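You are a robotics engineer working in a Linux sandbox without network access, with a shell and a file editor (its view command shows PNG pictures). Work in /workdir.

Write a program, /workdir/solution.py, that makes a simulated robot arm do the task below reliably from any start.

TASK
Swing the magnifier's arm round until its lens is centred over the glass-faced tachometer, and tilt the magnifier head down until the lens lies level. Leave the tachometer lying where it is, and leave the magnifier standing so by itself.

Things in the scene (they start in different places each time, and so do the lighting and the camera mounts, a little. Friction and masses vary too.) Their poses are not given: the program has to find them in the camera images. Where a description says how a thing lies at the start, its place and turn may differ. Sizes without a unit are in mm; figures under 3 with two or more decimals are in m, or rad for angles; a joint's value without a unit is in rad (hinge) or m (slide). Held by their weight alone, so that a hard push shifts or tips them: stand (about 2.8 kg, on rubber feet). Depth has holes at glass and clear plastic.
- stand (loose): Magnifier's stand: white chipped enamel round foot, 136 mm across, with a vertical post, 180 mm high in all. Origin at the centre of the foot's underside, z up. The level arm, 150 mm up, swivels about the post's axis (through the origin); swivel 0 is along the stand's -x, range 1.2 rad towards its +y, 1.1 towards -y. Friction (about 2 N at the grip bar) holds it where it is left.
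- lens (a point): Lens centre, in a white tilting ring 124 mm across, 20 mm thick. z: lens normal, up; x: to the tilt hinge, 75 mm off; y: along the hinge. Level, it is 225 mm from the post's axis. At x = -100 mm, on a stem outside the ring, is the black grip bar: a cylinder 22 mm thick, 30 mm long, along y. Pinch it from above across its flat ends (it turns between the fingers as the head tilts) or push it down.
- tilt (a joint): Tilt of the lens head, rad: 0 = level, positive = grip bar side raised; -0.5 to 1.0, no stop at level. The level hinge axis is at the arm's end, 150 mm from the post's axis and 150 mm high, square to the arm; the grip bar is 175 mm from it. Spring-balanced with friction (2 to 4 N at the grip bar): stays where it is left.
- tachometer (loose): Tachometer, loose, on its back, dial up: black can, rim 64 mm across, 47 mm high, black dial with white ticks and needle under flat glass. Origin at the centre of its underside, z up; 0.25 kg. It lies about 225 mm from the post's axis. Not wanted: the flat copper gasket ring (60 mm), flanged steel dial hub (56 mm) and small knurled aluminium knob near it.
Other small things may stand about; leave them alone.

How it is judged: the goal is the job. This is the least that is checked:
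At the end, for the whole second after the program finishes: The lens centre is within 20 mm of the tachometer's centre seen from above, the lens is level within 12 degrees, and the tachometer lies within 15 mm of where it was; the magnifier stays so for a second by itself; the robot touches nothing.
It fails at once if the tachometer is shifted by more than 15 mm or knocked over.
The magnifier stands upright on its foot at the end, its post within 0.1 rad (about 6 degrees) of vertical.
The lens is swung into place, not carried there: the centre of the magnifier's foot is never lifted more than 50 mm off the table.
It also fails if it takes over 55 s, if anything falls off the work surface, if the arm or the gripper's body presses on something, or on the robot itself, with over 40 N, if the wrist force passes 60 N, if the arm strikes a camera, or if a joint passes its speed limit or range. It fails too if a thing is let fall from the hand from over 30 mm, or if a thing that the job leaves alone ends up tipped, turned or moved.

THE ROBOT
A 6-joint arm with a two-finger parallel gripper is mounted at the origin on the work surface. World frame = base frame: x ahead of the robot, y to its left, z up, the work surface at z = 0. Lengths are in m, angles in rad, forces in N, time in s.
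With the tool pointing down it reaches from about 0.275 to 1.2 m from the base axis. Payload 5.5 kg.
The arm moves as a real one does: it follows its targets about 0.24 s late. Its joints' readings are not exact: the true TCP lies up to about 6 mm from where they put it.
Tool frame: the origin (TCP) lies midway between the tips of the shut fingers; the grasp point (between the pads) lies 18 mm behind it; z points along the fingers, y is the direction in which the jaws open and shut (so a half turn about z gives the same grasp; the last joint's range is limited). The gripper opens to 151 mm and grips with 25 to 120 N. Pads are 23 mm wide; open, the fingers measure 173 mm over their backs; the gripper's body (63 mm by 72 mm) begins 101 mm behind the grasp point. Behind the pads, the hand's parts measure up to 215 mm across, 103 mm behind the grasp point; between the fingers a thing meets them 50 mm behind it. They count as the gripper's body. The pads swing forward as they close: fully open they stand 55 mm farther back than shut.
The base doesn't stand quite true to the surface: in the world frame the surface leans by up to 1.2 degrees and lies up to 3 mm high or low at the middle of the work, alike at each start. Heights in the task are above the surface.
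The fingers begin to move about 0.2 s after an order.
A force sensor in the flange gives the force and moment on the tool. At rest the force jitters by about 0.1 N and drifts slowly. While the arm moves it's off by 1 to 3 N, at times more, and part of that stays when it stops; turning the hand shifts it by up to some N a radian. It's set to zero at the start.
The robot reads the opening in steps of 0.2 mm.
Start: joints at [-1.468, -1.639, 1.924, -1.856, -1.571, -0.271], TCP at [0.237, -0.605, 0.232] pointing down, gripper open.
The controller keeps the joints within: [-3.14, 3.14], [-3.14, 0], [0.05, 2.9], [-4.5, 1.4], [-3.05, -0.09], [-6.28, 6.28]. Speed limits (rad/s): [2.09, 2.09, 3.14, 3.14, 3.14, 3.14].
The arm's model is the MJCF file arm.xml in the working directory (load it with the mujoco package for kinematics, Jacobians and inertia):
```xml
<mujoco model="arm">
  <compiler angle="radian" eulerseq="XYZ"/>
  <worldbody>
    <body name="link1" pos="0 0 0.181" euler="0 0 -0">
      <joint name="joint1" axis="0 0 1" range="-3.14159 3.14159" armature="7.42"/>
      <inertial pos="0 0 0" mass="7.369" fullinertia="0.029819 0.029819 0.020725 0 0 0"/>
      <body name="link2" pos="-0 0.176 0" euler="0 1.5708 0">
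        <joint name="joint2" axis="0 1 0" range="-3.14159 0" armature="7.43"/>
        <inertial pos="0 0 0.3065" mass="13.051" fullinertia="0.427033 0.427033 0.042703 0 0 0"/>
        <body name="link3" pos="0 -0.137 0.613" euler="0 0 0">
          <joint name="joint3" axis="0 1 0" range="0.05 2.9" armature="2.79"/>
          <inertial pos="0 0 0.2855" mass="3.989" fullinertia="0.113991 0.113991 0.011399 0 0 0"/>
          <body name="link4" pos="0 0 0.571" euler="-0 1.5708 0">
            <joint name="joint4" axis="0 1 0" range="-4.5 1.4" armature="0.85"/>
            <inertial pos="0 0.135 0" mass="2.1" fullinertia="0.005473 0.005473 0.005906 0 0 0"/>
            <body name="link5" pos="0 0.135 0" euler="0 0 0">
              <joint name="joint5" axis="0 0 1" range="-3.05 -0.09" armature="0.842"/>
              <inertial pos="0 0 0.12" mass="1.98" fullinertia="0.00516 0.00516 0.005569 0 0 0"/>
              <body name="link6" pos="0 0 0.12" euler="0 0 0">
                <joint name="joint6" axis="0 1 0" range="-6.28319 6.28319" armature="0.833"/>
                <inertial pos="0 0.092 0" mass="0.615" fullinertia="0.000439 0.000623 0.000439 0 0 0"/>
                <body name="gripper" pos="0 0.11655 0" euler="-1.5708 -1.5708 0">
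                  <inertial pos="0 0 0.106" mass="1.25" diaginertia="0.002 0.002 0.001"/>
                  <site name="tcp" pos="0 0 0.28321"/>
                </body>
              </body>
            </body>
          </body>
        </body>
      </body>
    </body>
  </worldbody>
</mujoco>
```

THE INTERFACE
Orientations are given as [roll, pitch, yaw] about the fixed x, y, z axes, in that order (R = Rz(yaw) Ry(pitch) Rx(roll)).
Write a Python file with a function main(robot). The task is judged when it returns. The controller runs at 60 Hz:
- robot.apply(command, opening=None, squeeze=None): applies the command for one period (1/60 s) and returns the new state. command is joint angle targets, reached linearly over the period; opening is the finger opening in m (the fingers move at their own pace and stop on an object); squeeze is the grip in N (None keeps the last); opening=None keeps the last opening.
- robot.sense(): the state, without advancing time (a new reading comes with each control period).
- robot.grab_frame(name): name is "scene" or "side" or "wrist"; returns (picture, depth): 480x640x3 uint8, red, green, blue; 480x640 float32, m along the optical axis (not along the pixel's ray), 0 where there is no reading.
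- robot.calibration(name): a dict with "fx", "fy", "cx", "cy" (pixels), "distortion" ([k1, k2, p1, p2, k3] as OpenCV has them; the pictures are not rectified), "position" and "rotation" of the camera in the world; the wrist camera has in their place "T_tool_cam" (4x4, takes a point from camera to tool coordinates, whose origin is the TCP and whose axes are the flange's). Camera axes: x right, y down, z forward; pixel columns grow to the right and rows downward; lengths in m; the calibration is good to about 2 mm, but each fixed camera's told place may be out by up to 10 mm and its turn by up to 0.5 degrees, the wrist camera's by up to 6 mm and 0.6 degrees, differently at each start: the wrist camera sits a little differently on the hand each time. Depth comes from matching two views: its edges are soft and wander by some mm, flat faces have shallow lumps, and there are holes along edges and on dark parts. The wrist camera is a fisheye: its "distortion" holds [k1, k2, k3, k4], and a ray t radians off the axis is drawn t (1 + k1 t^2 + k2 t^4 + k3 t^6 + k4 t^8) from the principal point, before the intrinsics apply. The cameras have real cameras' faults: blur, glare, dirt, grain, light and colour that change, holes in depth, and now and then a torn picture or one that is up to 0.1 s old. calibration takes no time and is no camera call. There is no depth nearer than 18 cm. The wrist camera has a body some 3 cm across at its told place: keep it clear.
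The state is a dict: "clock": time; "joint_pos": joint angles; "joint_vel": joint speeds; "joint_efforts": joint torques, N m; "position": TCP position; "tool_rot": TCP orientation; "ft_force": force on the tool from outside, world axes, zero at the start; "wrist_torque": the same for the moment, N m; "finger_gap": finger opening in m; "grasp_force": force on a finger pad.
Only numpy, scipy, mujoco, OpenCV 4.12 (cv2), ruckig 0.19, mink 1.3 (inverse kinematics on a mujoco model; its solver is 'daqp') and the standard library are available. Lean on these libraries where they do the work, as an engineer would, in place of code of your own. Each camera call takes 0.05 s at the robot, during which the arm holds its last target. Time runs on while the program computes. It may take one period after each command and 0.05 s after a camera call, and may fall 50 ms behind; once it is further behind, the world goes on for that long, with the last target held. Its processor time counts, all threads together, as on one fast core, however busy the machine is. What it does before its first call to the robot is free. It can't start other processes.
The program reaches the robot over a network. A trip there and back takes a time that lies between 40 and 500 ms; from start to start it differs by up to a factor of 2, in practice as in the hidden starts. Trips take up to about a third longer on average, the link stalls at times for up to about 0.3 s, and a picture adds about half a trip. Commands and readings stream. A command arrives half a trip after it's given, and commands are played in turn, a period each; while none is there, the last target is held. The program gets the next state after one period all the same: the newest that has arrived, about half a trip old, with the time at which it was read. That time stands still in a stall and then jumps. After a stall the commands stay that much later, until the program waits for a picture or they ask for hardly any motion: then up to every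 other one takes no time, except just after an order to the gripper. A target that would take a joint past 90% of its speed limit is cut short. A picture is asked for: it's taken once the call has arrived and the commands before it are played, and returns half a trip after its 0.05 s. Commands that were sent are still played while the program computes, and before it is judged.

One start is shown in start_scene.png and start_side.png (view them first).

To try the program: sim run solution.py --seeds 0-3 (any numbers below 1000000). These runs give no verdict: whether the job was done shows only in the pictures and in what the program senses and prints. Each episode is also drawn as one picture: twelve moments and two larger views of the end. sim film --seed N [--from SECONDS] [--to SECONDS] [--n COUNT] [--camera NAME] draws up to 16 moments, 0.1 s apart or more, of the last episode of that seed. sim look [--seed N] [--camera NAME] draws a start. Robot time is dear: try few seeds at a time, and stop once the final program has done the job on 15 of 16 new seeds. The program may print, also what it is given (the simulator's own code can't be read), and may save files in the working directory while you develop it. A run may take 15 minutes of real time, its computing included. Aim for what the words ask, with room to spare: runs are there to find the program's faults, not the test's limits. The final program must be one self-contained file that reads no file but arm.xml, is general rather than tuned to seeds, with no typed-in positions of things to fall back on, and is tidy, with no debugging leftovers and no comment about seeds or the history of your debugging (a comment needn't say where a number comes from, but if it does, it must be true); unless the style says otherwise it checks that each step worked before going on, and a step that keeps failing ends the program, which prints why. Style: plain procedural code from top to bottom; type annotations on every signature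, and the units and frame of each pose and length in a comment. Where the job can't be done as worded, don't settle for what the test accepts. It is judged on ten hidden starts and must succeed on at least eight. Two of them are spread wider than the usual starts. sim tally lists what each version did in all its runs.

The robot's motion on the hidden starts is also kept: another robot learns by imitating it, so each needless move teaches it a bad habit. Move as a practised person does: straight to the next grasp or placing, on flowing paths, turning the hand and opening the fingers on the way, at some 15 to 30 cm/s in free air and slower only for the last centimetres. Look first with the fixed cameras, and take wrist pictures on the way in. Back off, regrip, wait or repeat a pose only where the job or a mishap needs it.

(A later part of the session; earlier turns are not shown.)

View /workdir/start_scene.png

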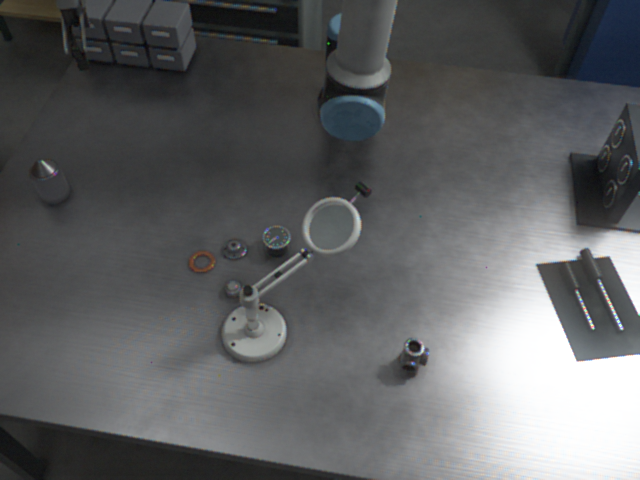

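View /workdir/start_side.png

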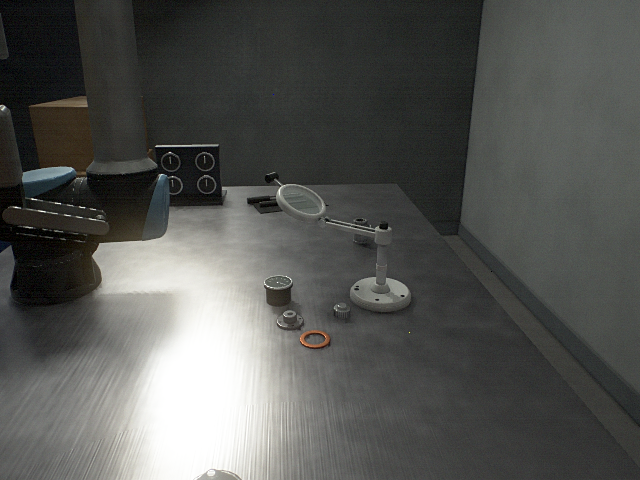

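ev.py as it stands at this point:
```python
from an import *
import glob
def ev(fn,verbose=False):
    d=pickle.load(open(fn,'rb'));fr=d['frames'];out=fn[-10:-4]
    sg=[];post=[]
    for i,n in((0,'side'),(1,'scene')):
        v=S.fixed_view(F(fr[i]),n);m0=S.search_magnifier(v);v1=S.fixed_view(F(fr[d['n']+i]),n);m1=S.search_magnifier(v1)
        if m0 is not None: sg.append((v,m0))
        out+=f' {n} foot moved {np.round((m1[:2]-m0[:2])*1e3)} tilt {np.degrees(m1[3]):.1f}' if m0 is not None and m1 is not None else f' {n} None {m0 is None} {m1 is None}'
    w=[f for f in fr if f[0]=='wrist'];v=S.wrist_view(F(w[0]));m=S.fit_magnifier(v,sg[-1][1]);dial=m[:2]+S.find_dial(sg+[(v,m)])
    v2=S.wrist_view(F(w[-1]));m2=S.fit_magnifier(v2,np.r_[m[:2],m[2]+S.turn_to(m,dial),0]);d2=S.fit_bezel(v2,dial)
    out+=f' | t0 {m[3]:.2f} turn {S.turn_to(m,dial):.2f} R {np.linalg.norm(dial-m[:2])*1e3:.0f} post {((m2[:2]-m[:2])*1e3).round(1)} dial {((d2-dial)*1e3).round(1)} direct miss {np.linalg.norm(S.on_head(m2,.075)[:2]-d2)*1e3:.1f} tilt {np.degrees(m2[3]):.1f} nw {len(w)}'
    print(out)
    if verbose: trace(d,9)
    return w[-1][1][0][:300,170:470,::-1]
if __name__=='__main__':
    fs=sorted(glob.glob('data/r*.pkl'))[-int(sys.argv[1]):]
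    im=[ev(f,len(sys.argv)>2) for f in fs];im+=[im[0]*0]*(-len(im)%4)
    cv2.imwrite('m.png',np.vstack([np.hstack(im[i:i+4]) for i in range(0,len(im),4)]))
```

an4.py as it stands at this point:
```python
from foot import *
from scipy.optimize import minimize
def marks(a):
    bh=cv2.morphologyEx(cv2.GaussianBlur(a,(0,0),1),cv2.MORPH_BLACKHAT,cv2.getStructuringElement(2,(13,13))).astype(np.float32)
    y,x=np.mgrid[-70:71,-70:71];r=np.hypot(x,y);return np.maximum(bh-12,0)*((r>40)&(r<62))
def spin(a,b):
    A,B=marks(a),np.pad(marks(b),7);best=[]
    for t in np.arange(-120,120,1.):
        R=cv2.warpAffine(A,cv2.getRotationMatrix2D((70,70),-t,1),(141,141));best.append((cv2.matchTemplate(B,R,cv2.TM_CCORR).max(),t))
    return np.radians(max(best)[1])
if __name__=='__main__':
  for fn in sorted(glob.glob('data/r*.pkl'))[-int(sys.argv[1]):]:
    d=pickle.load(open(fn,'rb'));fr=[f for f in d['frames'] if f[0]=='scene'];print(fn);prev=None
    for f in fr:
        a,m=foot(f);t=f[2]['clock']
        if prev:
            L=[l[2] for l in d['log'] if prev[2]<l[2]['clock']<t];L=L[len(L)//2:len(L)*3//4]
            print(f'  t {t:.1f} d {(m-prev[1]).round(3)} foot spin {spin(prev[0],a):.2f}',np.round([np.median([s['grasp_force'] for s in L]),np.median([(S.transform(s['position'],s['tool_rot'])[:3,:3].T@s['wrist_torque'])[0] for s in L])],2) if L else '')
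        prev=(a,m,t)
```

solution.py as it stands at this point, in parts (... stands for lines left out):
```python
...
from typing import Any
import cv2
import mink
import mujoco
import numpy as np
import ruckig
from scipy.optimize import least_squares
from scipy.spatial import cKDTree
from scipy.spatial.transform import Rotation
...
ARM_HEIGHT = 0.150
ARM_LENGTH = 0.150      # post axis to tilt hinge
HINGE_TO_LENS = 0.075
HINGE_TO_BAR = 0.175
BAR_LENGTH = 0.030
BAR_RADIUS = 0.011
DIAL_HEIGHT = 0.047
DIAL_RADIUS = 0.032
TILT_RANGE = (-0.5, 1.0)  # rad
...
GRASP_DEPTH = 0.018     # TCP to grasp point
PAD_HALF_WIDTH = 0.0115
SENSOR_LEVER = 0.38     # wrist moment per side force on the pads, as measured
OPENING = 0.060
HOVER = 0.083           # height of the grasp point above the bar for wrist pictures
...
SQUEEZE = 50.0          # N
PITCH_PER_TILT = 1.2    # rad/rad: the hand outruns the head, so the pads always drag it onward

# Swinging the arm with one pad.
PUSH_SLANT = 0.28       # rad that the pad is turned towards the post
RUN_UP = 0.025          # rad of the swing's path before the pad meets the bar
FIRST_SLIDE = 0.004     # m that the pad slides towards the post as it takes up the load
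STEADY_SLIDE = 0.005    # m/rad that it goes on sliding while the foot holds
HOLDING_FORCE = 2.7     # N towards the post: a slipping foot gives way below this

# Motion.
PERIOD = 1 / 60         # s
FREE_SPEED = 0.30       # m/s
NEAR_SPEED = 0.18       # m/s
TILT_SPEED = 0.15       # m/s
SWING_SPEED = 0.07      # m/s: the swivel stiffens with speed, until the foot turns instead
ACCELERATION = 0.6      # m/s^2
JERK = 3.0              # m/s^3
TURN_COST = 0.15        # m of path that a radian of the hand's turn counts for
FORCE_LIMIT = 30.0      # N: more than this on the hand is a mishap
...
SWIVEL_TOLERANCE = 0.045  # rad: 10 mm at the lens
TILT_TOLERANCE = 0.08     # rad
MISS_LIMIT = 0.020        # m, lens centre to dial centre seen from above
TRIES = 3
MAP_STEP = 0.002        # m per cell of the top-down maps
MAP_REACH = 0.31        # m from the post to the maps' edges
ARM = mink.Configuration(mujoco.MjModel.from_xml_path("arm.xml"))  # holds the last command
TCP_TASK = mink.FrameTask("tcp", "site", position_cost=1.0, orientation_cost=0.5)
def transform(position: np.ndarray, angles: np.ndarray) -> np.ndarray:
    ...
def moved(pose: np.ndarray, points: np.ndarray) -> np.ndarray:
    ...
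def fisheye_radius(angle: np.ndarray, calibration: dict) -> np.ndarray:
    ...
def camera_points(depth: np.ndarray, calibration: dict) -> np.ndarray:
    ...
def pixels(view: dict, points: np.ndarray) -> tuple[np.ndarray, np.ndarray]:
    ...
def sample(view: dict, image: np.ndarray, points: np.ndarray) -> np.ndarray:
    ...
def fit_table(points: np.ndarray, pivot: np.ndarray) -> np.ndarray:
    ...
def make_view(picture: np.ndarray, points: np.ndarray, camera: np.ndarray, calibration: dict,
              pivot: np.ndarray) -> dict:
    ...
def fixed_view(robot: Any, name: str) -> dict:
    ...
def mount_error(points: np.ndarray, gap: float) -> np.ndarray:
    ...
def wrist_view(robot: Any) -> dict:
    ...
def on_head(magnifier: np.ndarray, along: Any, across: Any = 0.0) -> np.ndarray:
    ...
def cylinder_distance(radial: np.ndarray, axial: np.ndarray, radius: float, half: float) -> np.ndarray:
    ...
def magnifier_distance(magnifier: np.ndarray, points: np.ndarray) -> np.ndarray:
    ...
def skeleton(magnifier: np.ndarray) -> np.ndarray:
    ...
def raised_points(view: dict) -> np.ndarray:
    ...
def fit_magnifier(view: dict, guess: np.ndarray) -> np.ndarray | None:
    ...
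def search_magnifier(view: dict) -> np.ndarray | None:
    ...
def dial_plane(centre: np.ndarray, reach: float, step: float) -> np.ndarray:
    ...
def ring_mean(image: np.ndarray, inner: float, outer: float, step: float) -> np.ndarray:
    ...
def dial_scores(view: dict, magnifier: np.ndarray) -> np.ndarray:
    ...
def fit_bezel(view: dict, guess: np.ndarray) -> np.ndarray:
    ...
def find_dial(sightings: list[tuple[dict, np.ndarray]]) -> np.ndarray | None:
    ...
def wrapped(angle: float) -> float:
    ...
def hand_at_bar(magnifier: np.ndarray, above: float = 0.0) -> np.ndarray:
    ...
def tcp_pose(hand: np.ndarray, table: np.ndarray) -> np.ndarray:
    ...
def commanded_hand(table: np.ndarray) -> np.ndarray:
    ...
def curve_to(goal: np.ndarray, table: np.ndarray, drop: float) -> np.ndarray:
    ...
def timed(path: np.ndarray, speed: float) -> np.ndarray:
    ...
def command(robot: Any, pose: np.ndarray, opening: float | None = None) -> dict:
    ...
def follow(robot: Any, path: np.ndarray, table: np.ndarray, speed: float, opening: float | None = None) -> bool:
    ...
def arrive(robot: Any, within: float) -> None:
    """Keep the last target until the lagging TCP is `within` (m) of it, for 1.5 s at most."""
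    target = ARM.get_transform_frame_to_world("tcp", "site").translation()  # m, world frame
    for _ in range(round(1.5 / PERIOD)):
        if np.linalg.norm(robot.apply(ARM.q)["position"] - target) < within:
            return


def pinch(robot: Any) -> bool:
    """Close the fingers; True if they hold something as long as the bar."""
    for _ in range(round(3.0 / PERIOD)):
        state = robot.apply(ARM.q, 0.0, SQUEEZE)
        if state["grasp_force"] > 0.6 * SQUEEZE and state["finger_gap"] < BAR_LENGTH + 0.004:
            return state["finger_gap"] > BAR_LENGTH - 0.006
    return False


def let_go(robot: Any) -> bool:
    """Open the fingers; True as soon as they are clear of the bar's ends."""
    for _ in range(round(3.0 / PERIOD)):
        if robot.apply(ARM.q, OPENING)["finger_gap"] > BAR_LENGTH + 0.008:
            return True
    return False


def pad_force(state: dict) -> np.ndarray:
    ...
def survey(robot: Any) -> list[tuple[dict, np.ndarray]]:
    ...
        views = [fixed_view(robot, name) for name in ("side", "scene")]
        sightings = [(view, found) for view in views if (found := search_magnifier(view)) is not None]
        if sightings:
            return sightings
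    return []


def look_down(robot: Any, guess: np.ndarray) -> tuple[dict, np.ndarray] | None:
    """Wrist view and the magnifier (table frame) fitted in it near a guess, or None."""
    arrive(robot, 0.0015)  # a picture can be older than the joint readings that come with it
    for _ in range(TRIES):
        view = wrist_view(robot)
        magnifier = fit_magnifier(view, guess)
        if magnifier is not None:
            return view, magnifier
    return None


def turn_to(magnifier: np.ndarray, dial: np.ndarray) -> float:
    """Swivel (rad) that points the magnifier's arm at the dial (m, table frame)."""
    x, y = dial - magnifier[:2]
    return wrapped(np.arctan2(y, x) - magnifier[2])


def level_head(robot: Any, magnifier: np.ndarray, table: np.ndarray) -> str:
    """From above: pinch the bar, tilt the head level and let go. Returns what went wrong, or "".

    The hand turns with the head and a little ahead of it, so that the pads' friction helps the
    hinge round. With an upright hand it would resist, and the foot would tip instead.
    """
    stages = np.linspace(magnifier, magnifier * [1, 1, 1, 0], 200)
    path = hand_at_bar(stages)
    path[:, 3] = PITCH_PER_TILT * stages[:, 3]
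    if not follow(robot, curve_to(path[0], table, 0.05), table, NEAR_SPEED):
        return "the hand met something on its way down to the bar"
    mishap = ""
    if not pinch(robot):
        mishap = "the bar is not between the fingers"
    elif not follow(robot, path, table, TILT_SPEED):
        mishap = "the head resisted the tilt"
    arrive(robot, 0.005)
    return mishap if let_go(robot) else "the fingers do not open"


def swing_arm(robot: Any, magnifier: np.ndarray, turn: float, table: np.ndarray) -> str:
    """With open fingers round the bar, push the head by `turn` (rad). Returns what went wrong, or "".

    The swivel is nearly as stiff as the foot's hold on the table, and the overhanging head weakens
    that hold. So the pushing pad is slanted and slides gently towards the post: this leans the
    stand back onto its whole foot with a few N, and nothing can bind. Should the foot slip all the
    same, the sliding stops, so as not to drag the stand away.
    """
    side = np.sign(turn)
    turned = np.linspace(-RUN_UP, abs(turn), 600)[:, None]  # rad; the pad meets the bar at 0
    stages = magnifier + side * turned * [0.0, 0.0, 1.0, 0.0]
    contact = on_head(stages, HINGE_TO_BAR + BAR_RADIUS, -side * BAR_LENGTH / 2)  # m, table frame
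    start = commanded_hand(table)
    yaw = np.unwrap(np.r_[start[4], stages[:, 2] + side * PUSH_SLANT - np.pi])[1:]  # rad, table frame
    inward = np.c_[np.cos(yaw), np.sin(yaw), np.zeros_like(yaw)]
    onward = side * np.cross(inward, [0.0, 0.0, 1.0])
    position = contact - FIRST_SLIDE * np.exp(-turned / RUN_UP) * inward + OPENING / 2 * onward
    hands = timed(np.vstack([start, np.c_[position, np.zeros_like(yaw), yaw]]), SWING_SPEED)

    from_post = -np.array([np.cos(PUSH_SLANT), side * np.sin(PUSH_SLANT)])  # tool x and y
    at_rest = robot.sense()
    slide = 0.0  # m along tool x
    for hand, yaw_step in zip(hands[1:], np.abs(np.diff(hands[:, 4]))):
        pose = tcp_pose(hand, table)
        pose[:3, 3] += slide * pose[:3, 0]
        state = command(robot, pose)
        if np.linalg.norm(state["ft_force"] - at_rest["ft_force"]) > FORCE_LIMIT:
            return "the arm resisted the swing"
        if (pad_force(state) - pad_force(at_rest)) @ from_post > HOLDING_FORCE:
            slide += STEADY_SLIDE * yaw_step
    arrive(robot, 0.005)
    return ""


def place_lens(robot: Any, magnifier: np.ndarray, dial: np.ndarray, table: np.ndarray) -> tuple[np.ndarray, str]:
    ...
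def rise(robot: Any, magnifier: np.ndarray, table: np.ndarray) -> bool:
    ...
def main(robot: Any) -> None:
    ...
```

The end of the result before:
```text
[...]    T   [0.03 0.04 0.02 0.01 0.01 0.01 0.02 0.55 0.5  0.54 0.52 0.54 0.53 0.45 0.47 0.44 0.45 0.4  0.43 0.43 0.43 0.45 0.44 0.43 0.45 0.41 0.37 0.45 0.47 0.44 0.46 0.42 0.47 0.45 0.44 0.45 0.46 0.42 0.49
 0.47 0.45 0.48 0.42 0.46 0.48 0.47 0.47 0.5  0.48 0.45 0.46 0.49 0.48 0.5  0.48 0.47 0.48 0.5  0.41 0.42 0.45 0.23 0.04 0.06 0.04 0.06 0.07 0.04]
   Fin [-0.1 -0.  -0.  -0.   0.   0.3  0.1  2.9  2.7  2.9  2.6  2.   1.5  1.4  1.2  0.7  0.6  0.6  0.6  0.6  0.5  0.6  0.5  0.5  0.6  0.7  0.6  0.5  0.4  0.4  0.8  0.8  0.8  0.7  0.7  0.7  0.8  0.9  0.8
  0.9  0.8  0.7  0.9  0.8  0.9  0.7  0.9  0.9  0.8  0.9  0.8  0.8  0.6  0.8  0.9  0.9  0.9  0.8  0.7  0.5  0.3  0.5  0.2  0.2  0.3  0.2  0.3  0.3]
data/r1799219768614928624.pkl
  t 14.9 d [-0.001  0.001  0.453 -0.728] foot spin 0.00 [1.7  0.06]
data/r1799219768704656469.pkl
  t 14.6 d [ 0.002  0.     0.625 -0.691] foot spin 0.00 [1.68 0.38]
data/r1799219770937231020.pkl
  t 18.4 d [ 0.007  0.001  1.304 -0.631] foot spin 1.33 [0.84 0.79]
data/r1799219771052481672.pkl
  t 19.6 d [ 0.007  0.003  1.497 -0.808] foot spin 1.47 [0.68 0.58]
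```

```bash
cd /workdir; python - <<'E'
s=open('solution.py').read()
s=s.replace('''        if (pad_force(state) - pad_force(at_rest)) @ from_post > HOLDING_FORCE:
            slide += STEADY_SLIDE * yaw_step
''','''        holding = (pad_force(state) - pad_force(at_rest)) @ from_post > HOLDING_FORCE
        slide = max(slide + (STEADY_SLIDE if holding else -STEADY_SLIDE) * yaw_step, -BACK_SLIDE)
''').replace("same, the sliding stops, so as not to drag the stand away.","same, the pad slides back instead, so as not to drag the stand away.")
s=s.replace("HOLDING_FORCE = 2.7 ","BACK_SLIDE = 0.006      # m that it may slide back while the foot slips\nHOLDING_FORCE = 2.7 ")
open('solution.py','w').write(s)
E
cat solution.py tail.py > dev.py; sim run dev.py --seeds 12,16|grep -v drawn; python ev.py 2; python an4.py 2
cat > tail2.py <<'E'

_place=place_lens;calls=[]
def place_lens(robot,m,dial,table):
    calls.append(1)
    if len(calls)==1:   # injected fault: aim the pinch beyond the bar
        m=m+[.03*np.cos(m[2]),.03*np.sin(m[2]),0,0]
    if len(calls)==2:   # injected fault: overshoot the dial
        a=np.arctan2(*(dial-m[:2])[::-1])+.25;dial=m[:2]+.225*np.array([np.cos(a),np.sin(a)])
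    return _place(robot,m,dial,table)
E
cat solution.py tail2.py tail.py > dev.py; sim run dev.py --seeds 19,20; python an4.py 2
```

```text
seed 12: ran (20.95 s, 0.29 s of it while the program computed)
  peaks (forces smoothed over 0.04 s; joint_speed as a share of its limit): {'wrist_N': 13.29, 'joint_speed': 0.31}
  printed:
    The lens is 9 mm off the dial and 0.2 degrees off level.
    Done.
    end 19.3833
    data/r1799219810301843293.pkl
seed 16: ran (19.77 s, 0.28 s of it while the program computed)
  peaks (forces smoothed over 0.04 s; joint_speed as a share of its limit): {'wrist_N': 12.05, 'joint_speed': 0.33}
  printed:
    The lens is 7 mm off the dial and -0.0 degrees off level.
    Done.
    end 18.225
    data/r1799219809575174948.pkl
2 run
174948 side foot moved [1. 3.] tilt -0.3 scene foot moved [2. 4.] tilt 0.3 | t0 0.64 turn 1.35 R 229 post [ 0.4 -0.9] dial [ 2. -4.] direct miss 6.7 tilt -0.0 nw 2
843293 side foot moved [1. 7.] tilt 1.0 scene foot moved [3. 6.] tilt -1.6 | t0 0.77 turn 1.50 R 228 post [3.1 2. ] dial [ 1. -4.] direct miss 9.2 tilt 0.2 nw 2
data/r1799219809575174948.pkl
  t 18.4 d [ 0.002  0.004  1.326 -0.637] foot spin 1.34 [0.69 0.67]
data/r1799219810301843293.pkl
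  t 19.6 d [ 0.003  0.006  1.49  -0.818] foot spin 1.50 [0.59 0.49]
seed 19: ran (17.27 s, 0.38 s of it while the program computed)
  peaks (forces smoothed over 0.04 s; joint_speed as a share of its limit): {'wrist_N': 3.72, 'joint_speed': 0.34}
  printed:
    Stopped: the wrist camera no longer finds the magnifier.
    end 15.625
    data/r1799219828820031063.pkl
seed 20: ran (29.12 s, 0.28 s of it while the program computed)
  peaks (forces smoothed over 0.04 s; joint_speed as a share of its limit): {'wrist_N': 9.88, 'joint_speed': 0.31}
  printed:
    Mishap: the bar is not between the fingers.
    The lens is 145 mm off the dial and 36.9 degrees off level.
    The lens is 54 mm off the dial and -0.5 degrees off level.
    The lens is 1 mm off the dial and -0.4 degrees off level.
    Done.
    end 27.5417
    data/r1799219836846389321.pkl
seed 19 drawn, picture: /workdir/pics/film_53_19.png
seed 20 drawn, picture: /workdir/pics/film_53_20.png
2 run
data/r1799219828820031063.pkl
  t 15.9 d [-0.     0.001 -0.006 -0.503] foot spin 0.00 [0.   0.01]
data/r1799219836846389321.pkl
  t 27.8 d [ 0.     0.     0.641 -0.699] foot spin 0.00 [1.64 1.2 ]
```

View /workdir/pics/film_53_19.png

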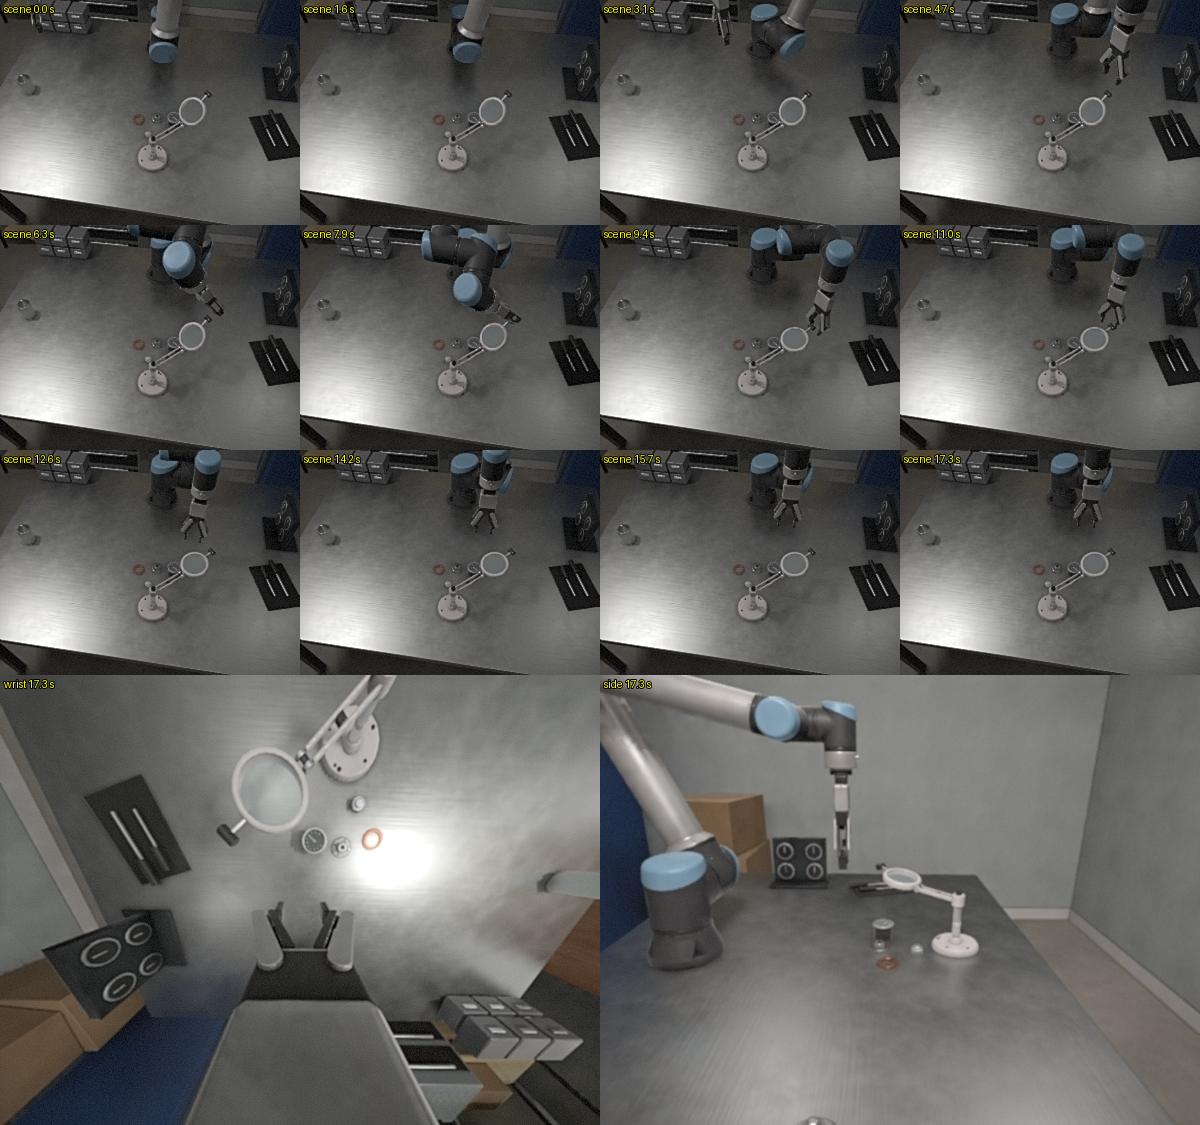

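```bash
cd /workdir; python - <<'E'
s=open('solution.py').read()
a=s.index("def pinch(");b=s.index("def let_go(")
s=s[:a]+'''def holds_bar(state: dict) -> bool:
    """True if the fingers squeeze something as long as the bar."""
    return state["grasp_force"] > 0.6 * SQUEEZE and abs(state["finger_gap"] - BAR_LENGTH) < 0.005


def pinch(robot: Any) -> bool:
    """Close the fingers; True as soon as they hold the bar."""
    for _ in range(round(2.0 / PERIOD)):
        if holds_bar(robot.apply(ARM.q, 0.0, SQUEEZE)):
            return True
    return False


'''+s[b:]
s=s.replace('''        mishap = "the head resisted the tilt"
''','''        mishap = "the head resisted the tilt"
    elif not holds_bar(robot.sense()):
        mishap = "the bar slipped out of the fingers"
''')
s=s.replace('''    slide = 0.0  # m along tool x
''','''    slide = 0.0      # m along tool x
    untouched = 0.0  # s since the pad last felt the bar
''').replace('''        holding = (pad''','''        untouched = 0.0 if state["grasp_force"] > 0.2 else untouched + PERIOD
        if untouched > 3.0:
            return "the pad does not meet the bar"
        holding = (pad''')
a=s.index("def look_down(");b=s.index("def turn_to(")
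s=s[:a]+'''def look_down(robot: Any, guess: np.ndarray) -> tuple[dict, np.ndarray] | None:
    """Wrist view and the magnifier (table frame) fitted in it, or None.

    If the magnifier is not near the guess, the fixed cameras lead the hand back to it.
    """
    for _ in range(TRIES):
        arrive(robot, 0.0015)  # a picture can be older than the joint readings that come with it
        view = wrist_view(robot)
        magnifier = fit_magnifier(view, guess)
        if magnifier is not None:
            return view, magnifier
        sightings = survey(robot)
        if sightings:
            guess = sightings[-1][1]
            hover = hand_at_bar(guess, HOVER)
            far = np.linalg.norm(hover[:3] - commanded_hand(view["table"])[:3]) > 0.03
            if far and not follow(robot, curve_to(hover, view["table"], 0.05), view["table"], NEAR_SPEED):
                return None
    return None


'''+s[b:]
open('solution.py','w').write(s)
E
cat solution.py tail2.py tail.py > dev.py; sim run dev.py --seeds 19; cat solution.py
```

```text
seed 19: ran (27.06 s, 0.25 s of it while the program computed)
  peaks (forces smoothed over 0.04 s; joint_speed as a share of its limit): {'wrist_N': 6.11, 'joint_speed': 0.34}
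  printed:
    Mishap: the bar slipped out of the fingers.
    The lens is 106 mm off the dial and 11.7 degrees off level.
    The lens is 53 mm off the dial and -0.1 degrees off level.
    The lens is 2 mm off the dial and 0.2 degrees off level.
    Done.
    end 25.4167
    data/r1799219886686235840.pkl
seed 19 drawn, picture: /workdir/pics/film_54_19.png
1 run
"""Swing the magnifier's lens over the tachometer and tilt it level.

The fixed cameras find the magnifier and the tachometer; one wrist picture on the way down
sharpens both. The hand pinches the grip bar and tilts the head level, then opens and pushes the
bar round with one finger. It rises and checks the result with the wrist camera.

Units: m, rad, s, N. Frames:
  world  the robot's base frame.
  table  the world frame, turned and shifted slightly so that the work surface is z = 0.
  tool   origin at the TCP, z along the fingers, y along the jaws' travel.
Arrays that are passed about:
  magnifier  [post x, post y (m), heading of its arm, tilt (rad)], table frame.
  hand       [grasp point x, y, z (m), pitch, yaw (rad)], table frame; pitch 0 = fingers down.
  table      4x4 transform (m) that takes a point from the table frame to the world frame.
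  view       dict of one picture: "grey", "points" (m, table frame, per pixel, NaN at holes),
             "camera" (4x4, m, camera to table frame), "table" and "calibration".
"""
from typing import Any

import cv2
import mink
import mujoco
import numpy as np
import ruckig
from scipy.optimize import least_squares
from scipy.spatial import cKDTree
from scipy.spatial.transform import Rotation

# Magnifier and tachometer, m; heights are above the work surface.
ARM_HEIGHT = 0.150
ARM_LENGTH = 0.150      # post axis to tilt hinge
HINGE_TO_LENS = 0.075
HINGE_TO_BAR = 0.175
BAR_LENGTH = 0.030
BAR_RADIUS = 0.011
DIAL_HEIGHT = 0.047
DIAL_RADIUS = 0.032
TILT_RANGE = (-0.5, 1.0)  # rad

# Hand, m, along the tool axes.
GRASP_DEPTH = 0.018     # TCP to grasp point
PAD_HALF_WIDTH = 0.0115
SENSOR_LEVER = 0.38     # wrist moment per side force on the pads, as measured
OPENING = 0.060
HOVER = 0.083           # height of the grasp point above the bar for wrist pictures

# Tilting the head.
SQUEEZE = 50.0          # N
PITCH_PER_TILT = 1.2    # rad/rad: the hand outruns the head, so the pads always drag it onward

# Swinging the arm with one pad.
PUSH_SLANT = 0.28       # rad that the pad is turned towards the post
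RUN_UP = 0.025          # rad of the swing's path before the pad meets the bar
FIRST_SLIDE = 0.004     # m that the pad slides towards the post as it takes up the load
STEADY_SLIDE = 0.005    # m/rad that it goes on sliding while the foot holds
BACK_SLIDE = 0.006      # m that it may slide back while the foot slips
HOLDING_FORCE = 2.7     # N towards the post: a slipping foot gives way below this

# Motion.
PERIOD = 1 / 60         # s
FREE_SPEED = 0.30       # m/s
NEAR_SPEED = 0.18       # m/s
TILT_SPEED = 0.15       # m/s
SWING_SPEED = 0.07      # m/s: the swivel stiffens with speed, until the foot turns instead
ACCELERATION = 0.6      # m/s^2
JERK = 3.0              # m/s^3
TURN_COST = 0.15        # m of path that a radian of the hand's turn counts for
FORCE_LIMIT = 30.0      # N: more than this on the hand is a mishap

# What counts as done.
SWIVEL_TOLERANCE = 0.045  # rad: 10 mm at the lens
TILT_TOLERANCE = 0.08     # rad
MISS_LIMIT = 0.020        # m, lens centre to dial centre seen from above
TRIES = 3

MAP_STEP = 0.002        # m per cell of the top-down maps
MAP_REACH = 0.31        # m from the post to the maps' edges

ARM = mink.Configuration(mujoco.MjModel.from_xml_path("arm.xml"))  # holds the last command
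TCP_TASK = mink.FrameTask("tcp", "site", position_cost=1.0, orientation_cost=0.5)


# ---------------------------------------------------------------- pictures to points

def transform(position: np.ndarray, angles: np.ndarray) -> np.ndarray:
    """4x4 pose from a position (m) and roll, pitch, yaw (rad) in the parent frame."""
    pose = np.eye(4)
    pose[:3, :3] = Rotation.from_euler("xyz", angles).as_matrix()
    pose[:3, 3] = position
    return pose


def moved(pose: np.ndarray, points: np.ndarray) -> np.ndarray:
    """Points (m) taken from the child frame of a 4x4 pose to its parent frame."""
    return points @ pose[:3, :3].T + pose[:3, 3]


def fisheye_radius(angle: np.ndarray, calibration: dict) -> np.ndarray:
    """Distance from the principal point (focal lengths) of a ray at an angle (rad) off axis."""
    return angle * np.polyval([*calibration["distortion"][::-1], 1.0], angle ** 2)


def camera_points(depth: np.ndarray, calibration: dict) -> np.ndarray:
    """Each pixel's point (m, camera frame); NaN at holes. The fixed cameras are pinholes."""
    x, y = np.meshgrid((np.arange(depth.shape[1]) - calibration["cx"]) / calibration["fx"],
                       (np.arange(depth.shape[0]) - calibration["cy"]) / calibration["fy"])
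    if "T_tool_cam" in calibration:
        angles = np.linspace(0.0, 1.5, 500)
        radius = np.hypot(x, y) + 1e-9
        scale = np.interp(radius, fisheye_radius(angles, calibration), np.tan(angles)) / radius
        x, y = x * scale, y * scale
    z = np.where(depth > 0, depth, np.nan)
    return np.dstack([x * z, y * z, z])


def pixels(view: dict, points: np.ndarray) -> tuple[np.ndarray, np.ndarray]:
    """Pixel columns and rows at which points (m, table frame) appear in a view."""
    calibration = view["calibration"]
    x, y, z = np.moveaxis(moved(np.linalg.inv(view["camera"]), points), -1, 0)
    if "T_tool_cam" in calibration:
        radius = np.hypot(x, y) + 1e-9
        scale = fisheye_radius(np.arctan2(radius, z), calibration) / radius
    else:
        scale = 1 / z
    return ((calibration["fx"] * x * scale + calibration["cx"]).astype(np.float32),
            (calibration["fy"] * y * scale + calibration["cy"]).astype(np.float32))


def sample(view: dict, image: np.ndarray, points: np.ndarray) -> np.ndarray:
    """An image of the view, read where a 2-D grid of points (m, table frame) appears; NaN outside."""
    return cv2.remap(image.astype(np.float32), *pixels(view, points), cv2.INTER_LINEAR, borderValue=np.nan)


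def fit_table(points: np.ndarray, pivot: np.ndarray) -> np.ndarray:
    """Table transform (4x4, m) fitted to a picture's points (m, world frame).

    The table frame is turned about the pivot (m, world frame), whose x and y it shares.
    """
    low = points.reshape(-1, 3) - [pivot[0], pivot[1], 0.0]
    low = low[(np.abs(low[:, 2]) < 0.05) & (np.hypot(low[:, 0], low[:, 1]) < 0.5)]
    design = np.c_[low[:, :2], np.ones(len(low))]
    keep = np.ones(len(low), bool)
    for band in (0.020, 0.010, 0.006, 0.005):  # m
        slope_x, slope_y, height = plane = np.linalg.lstsq(design[keep], low[keep, 2])[0]
        keep = np.abs(design @ plane - low[:, 2]) < band
    table = transform(pivot, np.array([slope_y, -slope_x, 0.0]))
    table[:3, 3] = moved(table, np.array([-pivot[0], -pivot[1], height - pivot[2]]))
    return table


def make_view(picture: np.ndarray, points: np.ndarray, camera: np.ndarray, calibration: dict,
              pivot: np.ndarray) -> dict:
    """A view from camera points (m), the camera's world pose (4x4, m) and a pivot (m, world)."""
    table = fit_table(moved(camera, points[::6, ::6]), pivot)
    camera = np.linalg.inv(table) @ camera
    return {"grey": cv2.cvtColor(picture, cv2.COLOR_RGB2GRAY), "points": moved(camera, points),
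            "camera": camera, "table": table, "calibration": calibration}


def fixed_view(robot: Any, name: str) -> dict:
    """Take a picture with a fixed camera."""
    calibration = robot.calibration(name)
    picture, depth = robot.grab_frame(name)
    camera = transform(calibration["position"], calibration["rotation"])
    points = camera_points(depth, calibration)
    world = moved(camera, points[::8, ::8]).reshape(-1, 3)
    middle = np.median(world[np.abs(world[:, 2]) < 0.03], axis=0)  # m, world, on the surface
    return make_view(picture, points, camera, calibration, middle)


def mount_error(points: np.ndarray, gap: float) -> np.ndarray:
    """Shift (m, tool frame) that puts the pads among the points (m, tool) where they really are.

    The camera sees each pad's inner face and the edge that faces it. The gap is in m.
    """
    x, y, z = np.moveaxis(points, -1, 0)
    at_pads = (np.abs(x) < 0.025) & (np.abs(np.abs(y) - gap / 2) < 0.02) & (np.abs(z + 0.022) < 0.014)
    pads = [at_pads & (y > 0), at_pads & (y < 0)]
    if min(pad.sum() for pad in pads) < 30:
        return np.zeros(3)
    edge = np.mean([np.percentile(x[pad], 90) for pad in pads])
    middle = (np.percentile(y[pads[0]], 20) + np.percentile(y[pads[1]], 80)) / 2
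    return np.array([PAD_HALF_WIDTH - edge, -middle, 0.0])


def wrist_view(robot: Any) -> dict:
    """Take a wrist picture, its camera's place corrected by where the pads appear in it."""
    calibration = robot.calibration("wrist")
    picture, depth = robot.grab_frame("wrist")
    state = robot.sense()
    tool = transform(state["position"], state["tool_rot"])
    points = camera_points(depth, calibration)
    mount = np.array(calibration["T_tool_cam"])
    mount[:3, 3] += mount_error(moved(mount, points[depth < 0.3]), state["finger_gap"])
    return make_view(picture, points, tool @ mount, calibration, tool[:3, 3])


# ---------------------------------------------------------------- the magnifier

def on_head(magnifier: np.ndarray, along: Any, across: Any = 0.0) -> np.ndarray:
    """Point (m, table frame) of the head, `along` from the hinge and `across` to its left (m)."""
    x, y, heading, tilt = np.moveaxis(magnifier, -1, 0)
    reach = ARM_LENGTH + along * np.cos(tilt)
    return np.stack(np.broadcast_arrays(x + reach * np.cos(heading) - across * np.sin(heading),
                                        y + reach * np.sin(heading) + across * np.cos(heading),
                                        ARM_HEIGHT + along * np.sin(tilt)), axis=-1)


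def cylinder_distance(radial: np.ndarray, axial: np.ndarray, radius: float, half: float) -> np.ndarray:
    """Signed distance (m) to a cylinder, from coordinates (m) about its centre and axis."""
    out_r, out_a = radial - radius, np.abs(axial) - half
    return np.hypot(np.maximum(out_r, 0), np.maximum(out_a, 0)) + np.minimum(np.maximum(out_r, out_a), 0)


def magnifier_distance(magnifier: np.ndarray, points: np.ndarray) -> np.ndarray:
    """Signed distance (m) from points (m, table frame) to the magnifier above its foot."""
    x, y, heading, tilt = magnifier
    dx, dy, up = (points - [x, y, ARM_HEIGHT]).T
    out = dx * np.cos(heading) + dy * np.sin(heading)
    across = dy * np.cos(heading) - dx * np.sin(heading)
    along = (out - ARM_LENGTH) * np.cos(tilt) + up * np.sin(tilt)
    normal = up * np.cos(tilt) - (out - ARM_LENGTH) * np.sin(tilt)
    from_post = np.hypot(dx, dy)
    from_ring = np.abs(np.hypot(along - HINGE_TO_LENS, across) - 0.0565)
    return np.min([
        cylinder_distance(from_post, up + 0.060, 0.011, 0.090),                             # post
        cylinder_distance(from_post, up, 0.018, 0.016),                                     # collar
        cylinder_distance(np.hypot(np.abs(across) - 0.009, up), out - 0.075, 0.004, 0.075),  # rods
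        cylinder_distance(np.hypot(along, normal), across, 0.009, 0.013),                   # hinge
        cylinder_distance(from_ring, normal, 0.0015, 0.006) - 0.004,                        # ring
        cylinder_distance(np.hypot(across, normal), along - 0.150, 0.005, 0.020),           # stem
        cylinder_distance(np.hypot(along - HINGE_TO_BAR, normal), across, BAR_RADIUS, BAR_LENGTH / 2),
    ], axis=0)


def skeleton(magnifier: np.ndarray) -> np.ndarray:
    """Points (m, table frame) along the arm, ring and bar; takes many magnifiers at once."""
    magnifier = magnifier[..., None, :]
    turn = np.linspace(0, 2 * np.pi, 12, endpoint=False)
    head = on_head(magnifier, np.r_[HINGE_TO_LENS + 0.057 * np.cos(turn), HINGE_TO_BAR],
                   np.r_[0.057 * np.sin(turn), 0.0])
    arm = on_head(magnifier * [1, 1, 1, 0], np.linspace(-ARM_LENGTH, 0.0, 6))
    return np.concatenate([arm, head], axis=-2)


def raised_points(view: dict) -> np.ndarray:
    """The view's points (m, table frame) at the heights of the post, arm and head."""
    height = view["points"][..., 2]
    return view["points"][(height > 0.05) & (height < 0.34)]


def fit_magnifier(view: dict, guess: np.ndarray) -> np.ndarray | None:
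    """The magnifier (table frame) near a guess, or None if the view doesn't bear it out."""
    points = raised_points(view)
    points = points[np.hypot(*(points[:, :2] - guess[:2]).T) < 0.38]
    magnifier = guess
    for band, noise in ((0.030, 0.005), (0.010, 0.002)):  # m
        near = points[magnifier_distance(magnifier, points) < band]
        if len(near) < 200:
            return None
        magnifier = least_squares(magnifier_distance, magnifier, args=(near[::1 + len(near) // 2000],),
                                  loss="cauchy", f_scale=noise, x_scale=[1, 1, 5, 5],
                                  ftol=1e-4, max_nfev=25).x
    expected = skeleton(magnifier)
    in_picture = np.isfinite(sample(view, np.zeros(view["grey"].shape), expected[None])[0])
    covered = np.sum(cKDTree(near).query(expected)[0] < 0.018) / max(in_picture.sum(), 12)
    fits = np.median(np.abs(magnifier_distance(magnifier, near))) < 0.004
    return magnifier if covered > 0.7 and fits else None


def search_magnifier(view: dict) -> np.ndarray | None:
    """The magnifier (table frame) anywhere in a fixed camera's view, or None."""
    cell = 0.01  # m
    points = view["points"].reshape(-1, 3)
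    points = points[(points[:, 2] > 0.013) & (points[:, 2] < 0.34) & (np.hypot(*points[:, :2].T) < 1.3)]
    cells = np.round(points / cell).astype(np.int64)
    points = points[np.unique(cells @ [1 << 20, 1 << 10, 1], return_index=True)[1]]
    tree = cKDTree(points)

    # A post has a shaft, a top, a low round foot, and nothing close beside the shaft.
    posts = points[np.abs(points[:, 2] - 0.165) < 0.012] * [1, 1, 0]
    turn = np.linspace(0, 2 * np.pi, 10, endpoint=False)
    circle = np.c_[np.cos(turn), np.sin(turn), np.zeros_like(turn)]
    solid = np.r_[0.045 * circle + [0, 0, 0.020], np.linspace([0, 0, 0.05], [0, 0, 0.17], 5)]
    empty = 0.055 * circle + [0, 0, 0.075]
    score = ((tree.query(posts[:, None] + solid, distance_upper_bound=0.016)[0] < 1).mean(axis=1)
             - (tree.query(posts[:, None] + empty, distance_upper_bound=0.016)[0] < 1).mean(axis=1))

    headings, tilts = np.meshgrid(np.arange(0, 2 * np.pi, 0.08), np.arange(*TILT_RANGE, 0.12))
    for _ in range(TRIES):
        if not np.any(score > 0.5):
            break
        at_best = np.linalg.norm(posts - posts[score.argmax()], axis=1) < 0.04
< truncated lines 306-348 >
... cv2.GaussianBlur(np.nan_to_num(sample(view, view["grey"], grid)), (0, 0), 1.0)
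    ridges = cv2.morphologyEx(grey, cv2.MORPH_TOPHAT, cv2.getStructuringElement(cv2.MORPH_ELLIPSE, (9, 9)))
    match = ring_mean(np.sqrt(ridges), DIAL_RADIUS - 0.003, DIAL_RADIUS, step)
    match[np.linalg.norm(grid[..., :2] - guess, axis=-1) > 0.010] = 0
    return grid[..., :2].reshape(-1, 2)[match.argmax()]


def find_dial(sightings: list[tuple[dict, np.ndarray]]) -> np.ndarray | None:
    """The dial's centre from the post's axis (m, table axes), or None, given (view, magnifier) pairs.

    Measuring from the post within each view cancels the errors in the cameras' places. All views
    vote for the place; the last view that sees the dial well measures it.
    """
    offsets = dial_plane(np.zeros(2), MAP_REACH, MAP_STEP)[..., :2]
    in_reach = np.abs(np.linalg.norm(offsets, axis=-1) - ARM_LENGTH - HINGE_TO_LENS) < 0.04
    maps = [dial_scores(view, magnifier) * in_reach for view, magnifier in sightings]
    votes = sum(cv2.dilate(scores, np.ones((5, 5))) for scores in maps)
    near = np.linalg.norm(offsets - offsets.reshape(-1, 2)[votes.argmax()], axis=-1) < 0.015
    for (view, magnifier), scores in zip(sightings[::-1], maps[::-1]):
        if scores[near].max() > 0.45:
            return fit_bezel(view, magnifier[:2] + offsets[near][scores[near].argmax()]) - magnifier[:2]
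    return None


# ---------------------------------------------------------------- motion

def wrapped(angle: float) -> float:
    """The same angle (rad) between -pi and pi."""
    return (angle + np.pi) % (2 * np.pi) - np.pi


def hand_at_bar(magnifier: np.ndarray, above: float = 0.0) -> np.ndarray:
    """Upright hand (table frame), `above` (m) the bar's centre, with its camera towards the post."""
    position = on_head(magnifier, HINGE_TO_BAR) + [0.0, 0.0, above]
    yaw = magnifier[..., 2:3] - np.pi
    return np.concatenate([position, np.zeros_like(yaw), yaw], axis=-1)


def tcp_pose(hand: np.ndarray, table: np.ndarray) -> np.ndarray:
    """TCP pose (4x4, m, world frame) of a hand (table frame)."""
    pose = table @ transform(hand[:3], np.r_[np.pi, hand[3:]])
    pose[:3, 3] += GRASP_DEPTH * pose[:3, 2]
    return pose


def commanded_hand(table: np.ndarray) -> np.ndarray:
    """The hand (table frame) that was last commanded."""
    pose = np.linalg.inv(table) @ ARM.get_transform_frame_to_world("tcp", "site").as_matrix()
    return np.r_[pose[:3, 3] - GRASP_DEPTH * pose[:3, 2], Rotation.from_matrix(pose[:3, :3]).as_euler("xyz")[1:]]


def curve_to(goal: np.ndarray, table: np.ndarray, drop: float) -> np.ndarray:
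    """Smooth path of hands (table frame) to a goal, which it meets from `drop` (m) above."""
    start = commanded_hand(table)
    goal = np.r_[goal[:4], start[4] + wrapped(goal[4] - start[4])]
    over = goal + [0.0, 0.0, drop, 0.0, 0.0]
    lead = start + 0.3 * (over - start)
    lead[2] = max(lead[2], over[2])
    t = np.linspace(0, 1, 400)[:, None]
    return ((1 - t) ** 4 * start + 4 * t * (1 - t) ** 3 * lead + 6 * t ** 2 * (1 - t) ** 2 * over
            + 4 * t ** 3 * (1 - t) * (over + goal) / 2 + t ** 4 * goal)


def timed(path: np.ndarray, speed: float) -> np.ndarray:
    """One hand (table frame) per control period along a path, from rest to rest at a speed (m/s)."""
    steps = np.linalg.norm(np.diff(path, axis=0) * [1, 1, 1, TURN_COST, TURN_COST], axis=1)
    distance = np.r_[0.0, np.cumsum(steps)]  # m
    limits = ruckig.InputParameter(1)
    limits.target_position = [distance[-1]]
    limits.max_velocity, limits.max_acceleration, limits.max_jerk = [speed], [ACCELERATION], [JERK]
    timing = ruckig.Trajectory(1)
    ruckig.Ruckig(1).calculate(limits, timing)
    times = np.linspace(0.0, timing.duration, int(timing.duration / PERIOD) + 2)  # s
    gone = [timing.at_time(time)[0][0] for time in times]
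    return np.stack([np.interp(gone, distance, column) for column in path.T], axis=1)


def command(robot: Any, pose: np.ndarray, opening: float | None = None) -> dict:
    """Send the TCP to a nearby pose (4x4, m, world frame) for one period; the opening is in m."""
    TCP_TASK.set_target(mink.SE3.from_matrix(pose))
    for _ in range(2):
        ARM.integrate_inplace(mink.solve_ik(ARM, [TCP_TASK], PERIOD, "daqp", damping=1e-9), PERIOD)
    return robot.apply(ARM.q, opening)


def follow(robot: Any, path: np.ndarray, table: np.ndarray, speed: float, opening: float | None = None) -> bool:
    """Run along a path of hands (table frame) at a speed (m/s); False if a force stopped it.

    The opening (m), if given, is ordered as the hand sets off.
    """
    hands = timed(path, speed)
    # Each estimate of the table leans a little differently: the hand eases into the new one.
    pose = ARM.get_transform_frame_to_world("tcp", "site").as_matrix()
    lean = Rotation.from_matrix(pose[:3, :3] @ tcp_pose(path[0], table)[:3, :3].T).as_rotvec()  # rad, world
    at_rest = robot.sense()["ft_force"]
    for hand, share in zip(hands, np.linspace(1.0, 0.0, len(hands))):
        pose = tcp_pose(hand, table)
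        pose[:3, :3] = Rotation.from_rotvec(share * lean).as_matrix() @ pose[:3, :3]
        if np.linalg.norm(command(robot, pose, opening)["ft_force"] - at_rest) > FORCE_LIMIT:
            return False
    return True


def arrive(robot: Any, within: float) -> None:
    """Keep the last target until the lagging TCP is `within` (m) of it, for 1.5 s at most."""
    target = ARM.get_transform_frame_to_world("tcp", "site").translation()  # m, world frame
    for _ in range(round(1.5 / PERIOD)):
        if np.linalg.norm(robot.apply(ARM.q)["position"] - target) < within:
            return


def holds_bar(state: dict) -> bool:
    """True if the fingers squeeze something as long as the bar."""
    return state["grasp_force"] > 0.6 * SQUEEZE and abs(state["finger_gap"] - BAR_LENGTH) < 0.005


def pinch(robot: Any) -> bool:
    """Close the fingers; True as soon as they hold the bar."""
    for _ in range(round(2.0 / PERIOD)):
        if holds_bar(robot.apply(ARM.q, 0.0, SQUEEZE)):
            return True
    return False


def let_go(robot: Any) -> bool:
    """Open the fingers; True as soon as they are clear of the bar's ends."""
    for _ in range(round(3.0 / PERIOD)):
        if robot.apply(ARM.q, OPENING)["finger_gap"] > BAR_LENGTH + 0.008:
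            return True
    return False


def pad_force(state: dict) -> np.ndarray:
    """Force (N, tool x and y) on the pads, from the wrist's moment, which is steadier than its force."""
    moment = Rotation.from_euler("xyz", state["tool_rot"]).inv().apply(state["wrist_torque"])
    return np.array([moment[1], -moment[0]]) / SENSOR_LEVER


# ---------------------------------------------------------------- the job

def survey(robot: Any) -> list[tuple[dict, np.ndarray]]:
    """(view, magnifier in the table frame) from each fixed camera that finds it."""
    for _ in range(TRIES):
        views = [fixed_view(robot, name) for name in ("side", "scene")]
        sightings = [(view, found) for view in views if (found := search_magnifier(view)) is not None]
        if sightings:
            return sightings
    return []


def look_down(robot: Any, guess: np.ndarray) -> tuple[dict, np.ndarray] | None:
    """Wrist view and the magnifier (table frame) fitted in it, or None.

    If the magnifier is not near the guess, the fixed cameras lead the hand back to it.
    """
    for _ in range(TRIES):
        arrive(robot, 0.0015)  # a picture can be older than the joint readings that come with it
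        view = wrist_view(robot)
        magnifier = fit_magnifier(view, guess)
        if magnifier is not None:
            return view, magnifier
        sightings = survey(robot)
        if sightings:
            guess = sightings[-1][1]
            hover = hand_at_bar(guess, HOVER)
            far = np.linalg.norm(hover[:3] - commanded_hand(view["table"])[:3]) > 0.03
            if far and not follow(robot, curve_to(hover, view["table"], 0.05), view["table"], NEAR_SPEED):
                return None
    return None


def turn_to(magnifier: np.ndarray, dial: np.ndarray) -> float:
    """Swivel (rad) that points the magnifier's arm at the dial (m, table frame)."""
    x, y = dial - magnifier[:2]
    return wrapped(np.arctan2(y, x) - magnifier[2])


def level_head(robot: Any, magnifier: np.ndarray, table: np.ndarray) -> str:
    """From above: pinch the bar, tilt the head level and let go. Returns what went wrong, or "".

    The hand turns with the head and a little ahead of it, so that the pads' friction helps the
    hinge round. With an upright hand it would resist, and the foot would tip instead.
    """
    stages = np.linspace(magnifier, magnifier * [1, 1, 1, 0], 200)
    path = hand_at_bar(stages)
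    path[:, 3] = PITCH_PER_TILT * stages[:, 3]
    if not follow(robot, curve_to(path[0], table, 0.05), table, NEAR_SPEED):
        return "the hand met something on its way down to the bar"
    mishap = ""
    if not pinch(robot):
        mishap = "the bar is not between the fingers"
    elif not follow(robot, path, table, TILT_SPEED):
        mishap = "the head resisted the tilt"
    elif not holds_bar(robot.sense()):
        mishap = "the bar slipped out of the fingers"
    arrive(robot, 0.005)
    return mishap if let_go(robot) else "the fingers do not open"


def swing_arm(robot: Any, magnifier: np.ndarray, turn: float, table: np.ndarray) -> str:
    """With open fingers round the bar, push the head by `turn` (rad). Returns what went wrong, or "".

    The swivel is nearly as stiff as the foot's hold on the table, and the overhanging head weakens
    that hold. So the pushing pad is slanted and slides gently towards the post: this leans the
    stand back onto its whole foot with a few N, and nothing can bind. Should the foot slip all the
    same, the pad slides back instead, so as not to drag the stand away.
    """
    side = np.sign(turn)
    turned = np.linspace(-RUN_UP, abs(turn), 600)[:, None]  # rad; the pad meets the bar at 0
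    stages = magnifier + side * turned * [0.0, 0.0, 1.0, 0.0]
    contact = on_head(stages, HINGE_TO_BAR + BAR_RADIUS, -side * BAR_LENGTH / 2)  # m, table frame
    start = commanded_hand(table)
    yaw = np.unwrap(np.r_[start[4], stages[:, 2] + side * PUSH_SLANT - np.pi])[1:]  # rad, table frame
    inward = np.c_[np.cos(yaw), np.sin(yaw), np.zeros_like(yaw)]
    onward = side * np.cross(inward, [0.0, 0.0, 1.0])
    position = contact - FIRST_SLIDE * np.exp(-turned / RUN_UP) * inward + OPENING / 2 * onward
    hands = timed(np.vstack([start, np.c_[position, np.zeros_like(yaw), yaw]]), SWING_SPEED)

    from_post = -np.array([np.cos(PUSH_SLANT), side * np.sin(PUSH_SLANT)])  # tool x and y
    at_rest = robot.sense()
    slide = 0.0      # m along tool x
    untouched = 0.0  # s since the pad last felt the bar
    for hand, yaw_step in zip(hands[1:], np.abs(np.diff(hands[:, 4]))):
        pose = tcp_pose(hand, table)
        pose[:3, 3] += slide * pose[:3, 0]
        state = command(robot, pose)
        if np.linalg.norm(state["ft_force"] - at_rest["ft_force"]) > FORCE_LIMIT:
            return "the arm resisted the swing"
        untouched = 0.0 if state["grasp_force"] > 0.2 else untouched + PERIOD
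        if untouched > 3.0:
            return "the pad does not meet the bar"
        holding = (pad_force(state) - pad_force(at_rest)) @ from_post > HOLDING_FORCE
        slide = max(slide + (STEADY_SLIDE if holding else -STEADY_SLIDE) * yaw_step, -BACK_SLIDE)
    arrive(robot, 0.005)
    return ""


def place_lens(robot: Any, magnifier: np.ndarray, dial: np.ndarray, table: np.ndarray) -> tuple[np.ndarray, str]:
    """From above the bar: level the head and swing it over the dial (m, table frame), as needed.

    Returns the magnifier (table frame) as it should now stand, and what went wrong, or "".
    """
    magnifier = magnifier.copy()
    mishap = ""
    if abs(magnifier[3]) > TILT_TOLERANCE:
        mishap = level_head(robot, magnifier, table)
        magnifier[3] = commanded_hand(table)[3] / PITCH_PER_TILT
    elif not follow(robot, curve_to(hand_at_bar(magnifier), table, 0.05), table, NEAR_SPEED):
        mishap = "the hand met something on its way down to the bar"

    turn = turn_to(magnifier, dial)
    if not mishap and abs(turn) > SWIVEL_TOLERANCE / 2:
        mishap = swing_arm(robot, magnifier, turn, table)
        magnifier[2] = commanded_hand(table)[4] + np.pi - np.sign(turn) * PUSH_SLANT
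    return magnifier, mishap


def rise(robot: Any, magnifier: np.ndarray, table: np.ndarray) -> bool:
    """Lift the open hand off the magnifier (table frame) to above its bar; False if it is caught."""
    here = commanded_hand(table)
    return follow(robot, np.array([here, np.r_[hand_at_bar(magnifier, HOVER)[:4], here[4]]]), table, FREE_SPEED)


def main(robot: Any) -> None:
    """Do the job, or print why it was given up."""
    ARM.update(robot.sense()["joint_pos"])

    sightings = survey(robot)
    if not sightings:
        print("Stopped: the fixed cameras do not find the magnifier.")
        return
    view, magnifier = sightings[-1]

    path = curve_to(hand_at_bar(magnifier, HOVER), view["table"], 0.08)
    if not follow(robot, path, view["table"], FREE_SPEED, OPENING):
        print("Stopped: the hand met something on its way to the magnifier.")
        return

    for _ in range(TRIES):
        sighting = look_down(robot, magnifier)
        if sighting is None:
            print("Stopped: the wrist camera does not find the magnifier.")
            return
        offset = find_dial([*sightings, sighting])
        if offset is not None:
            break
    else:
        print("Stopped: no camera finds the tachometer.")
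        return
    view, magnifier = sighting
    dial = first_dial = magnifier[:2] + offset  # m, table frame

    for _ in range(TRIES):
        magnifier, mishap = place_lens(robot, magnifier, dial, view["table"])
        if mishap:
            print(f"Mishap: {mishap}.")
        if robot.sense()["grasp_force"] > SQUEEZE / 2 or not rise(robot, magnifier, view["table"]):
            print("Stopped: the hand does not come free of the bar.")
            return

        sighting = look_down(robot, magnifier)
        if sighting is None:
            print("Stopped: the wrist camera no longer finds the magnifier.")
            return
        view, magnifier = sighting
        dial = fit_bezel(view, first_dial)
        miss = np.linalg.norm(on_head(magnifier, HINGE_TO_LENS)[:2] - dial)  # m
        print(f"The lens is {1000 * miss:.0f} mm off the dial and {np.degrees(magnifier[3]):.1f} degrees off level.")
        if abs(turn_to(magnifier, dial)) < SWIVEL_TOLERANCE and abs(magnifier[3]) < TILT_TOLERANCE:
            print("Done." if miss < MISS_LIMIT else "Stopped: no swing brings the lens nearer to the dial.")
            return
    print(f"Stopped: the lens is not in place after {TRIES} tries.")
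```

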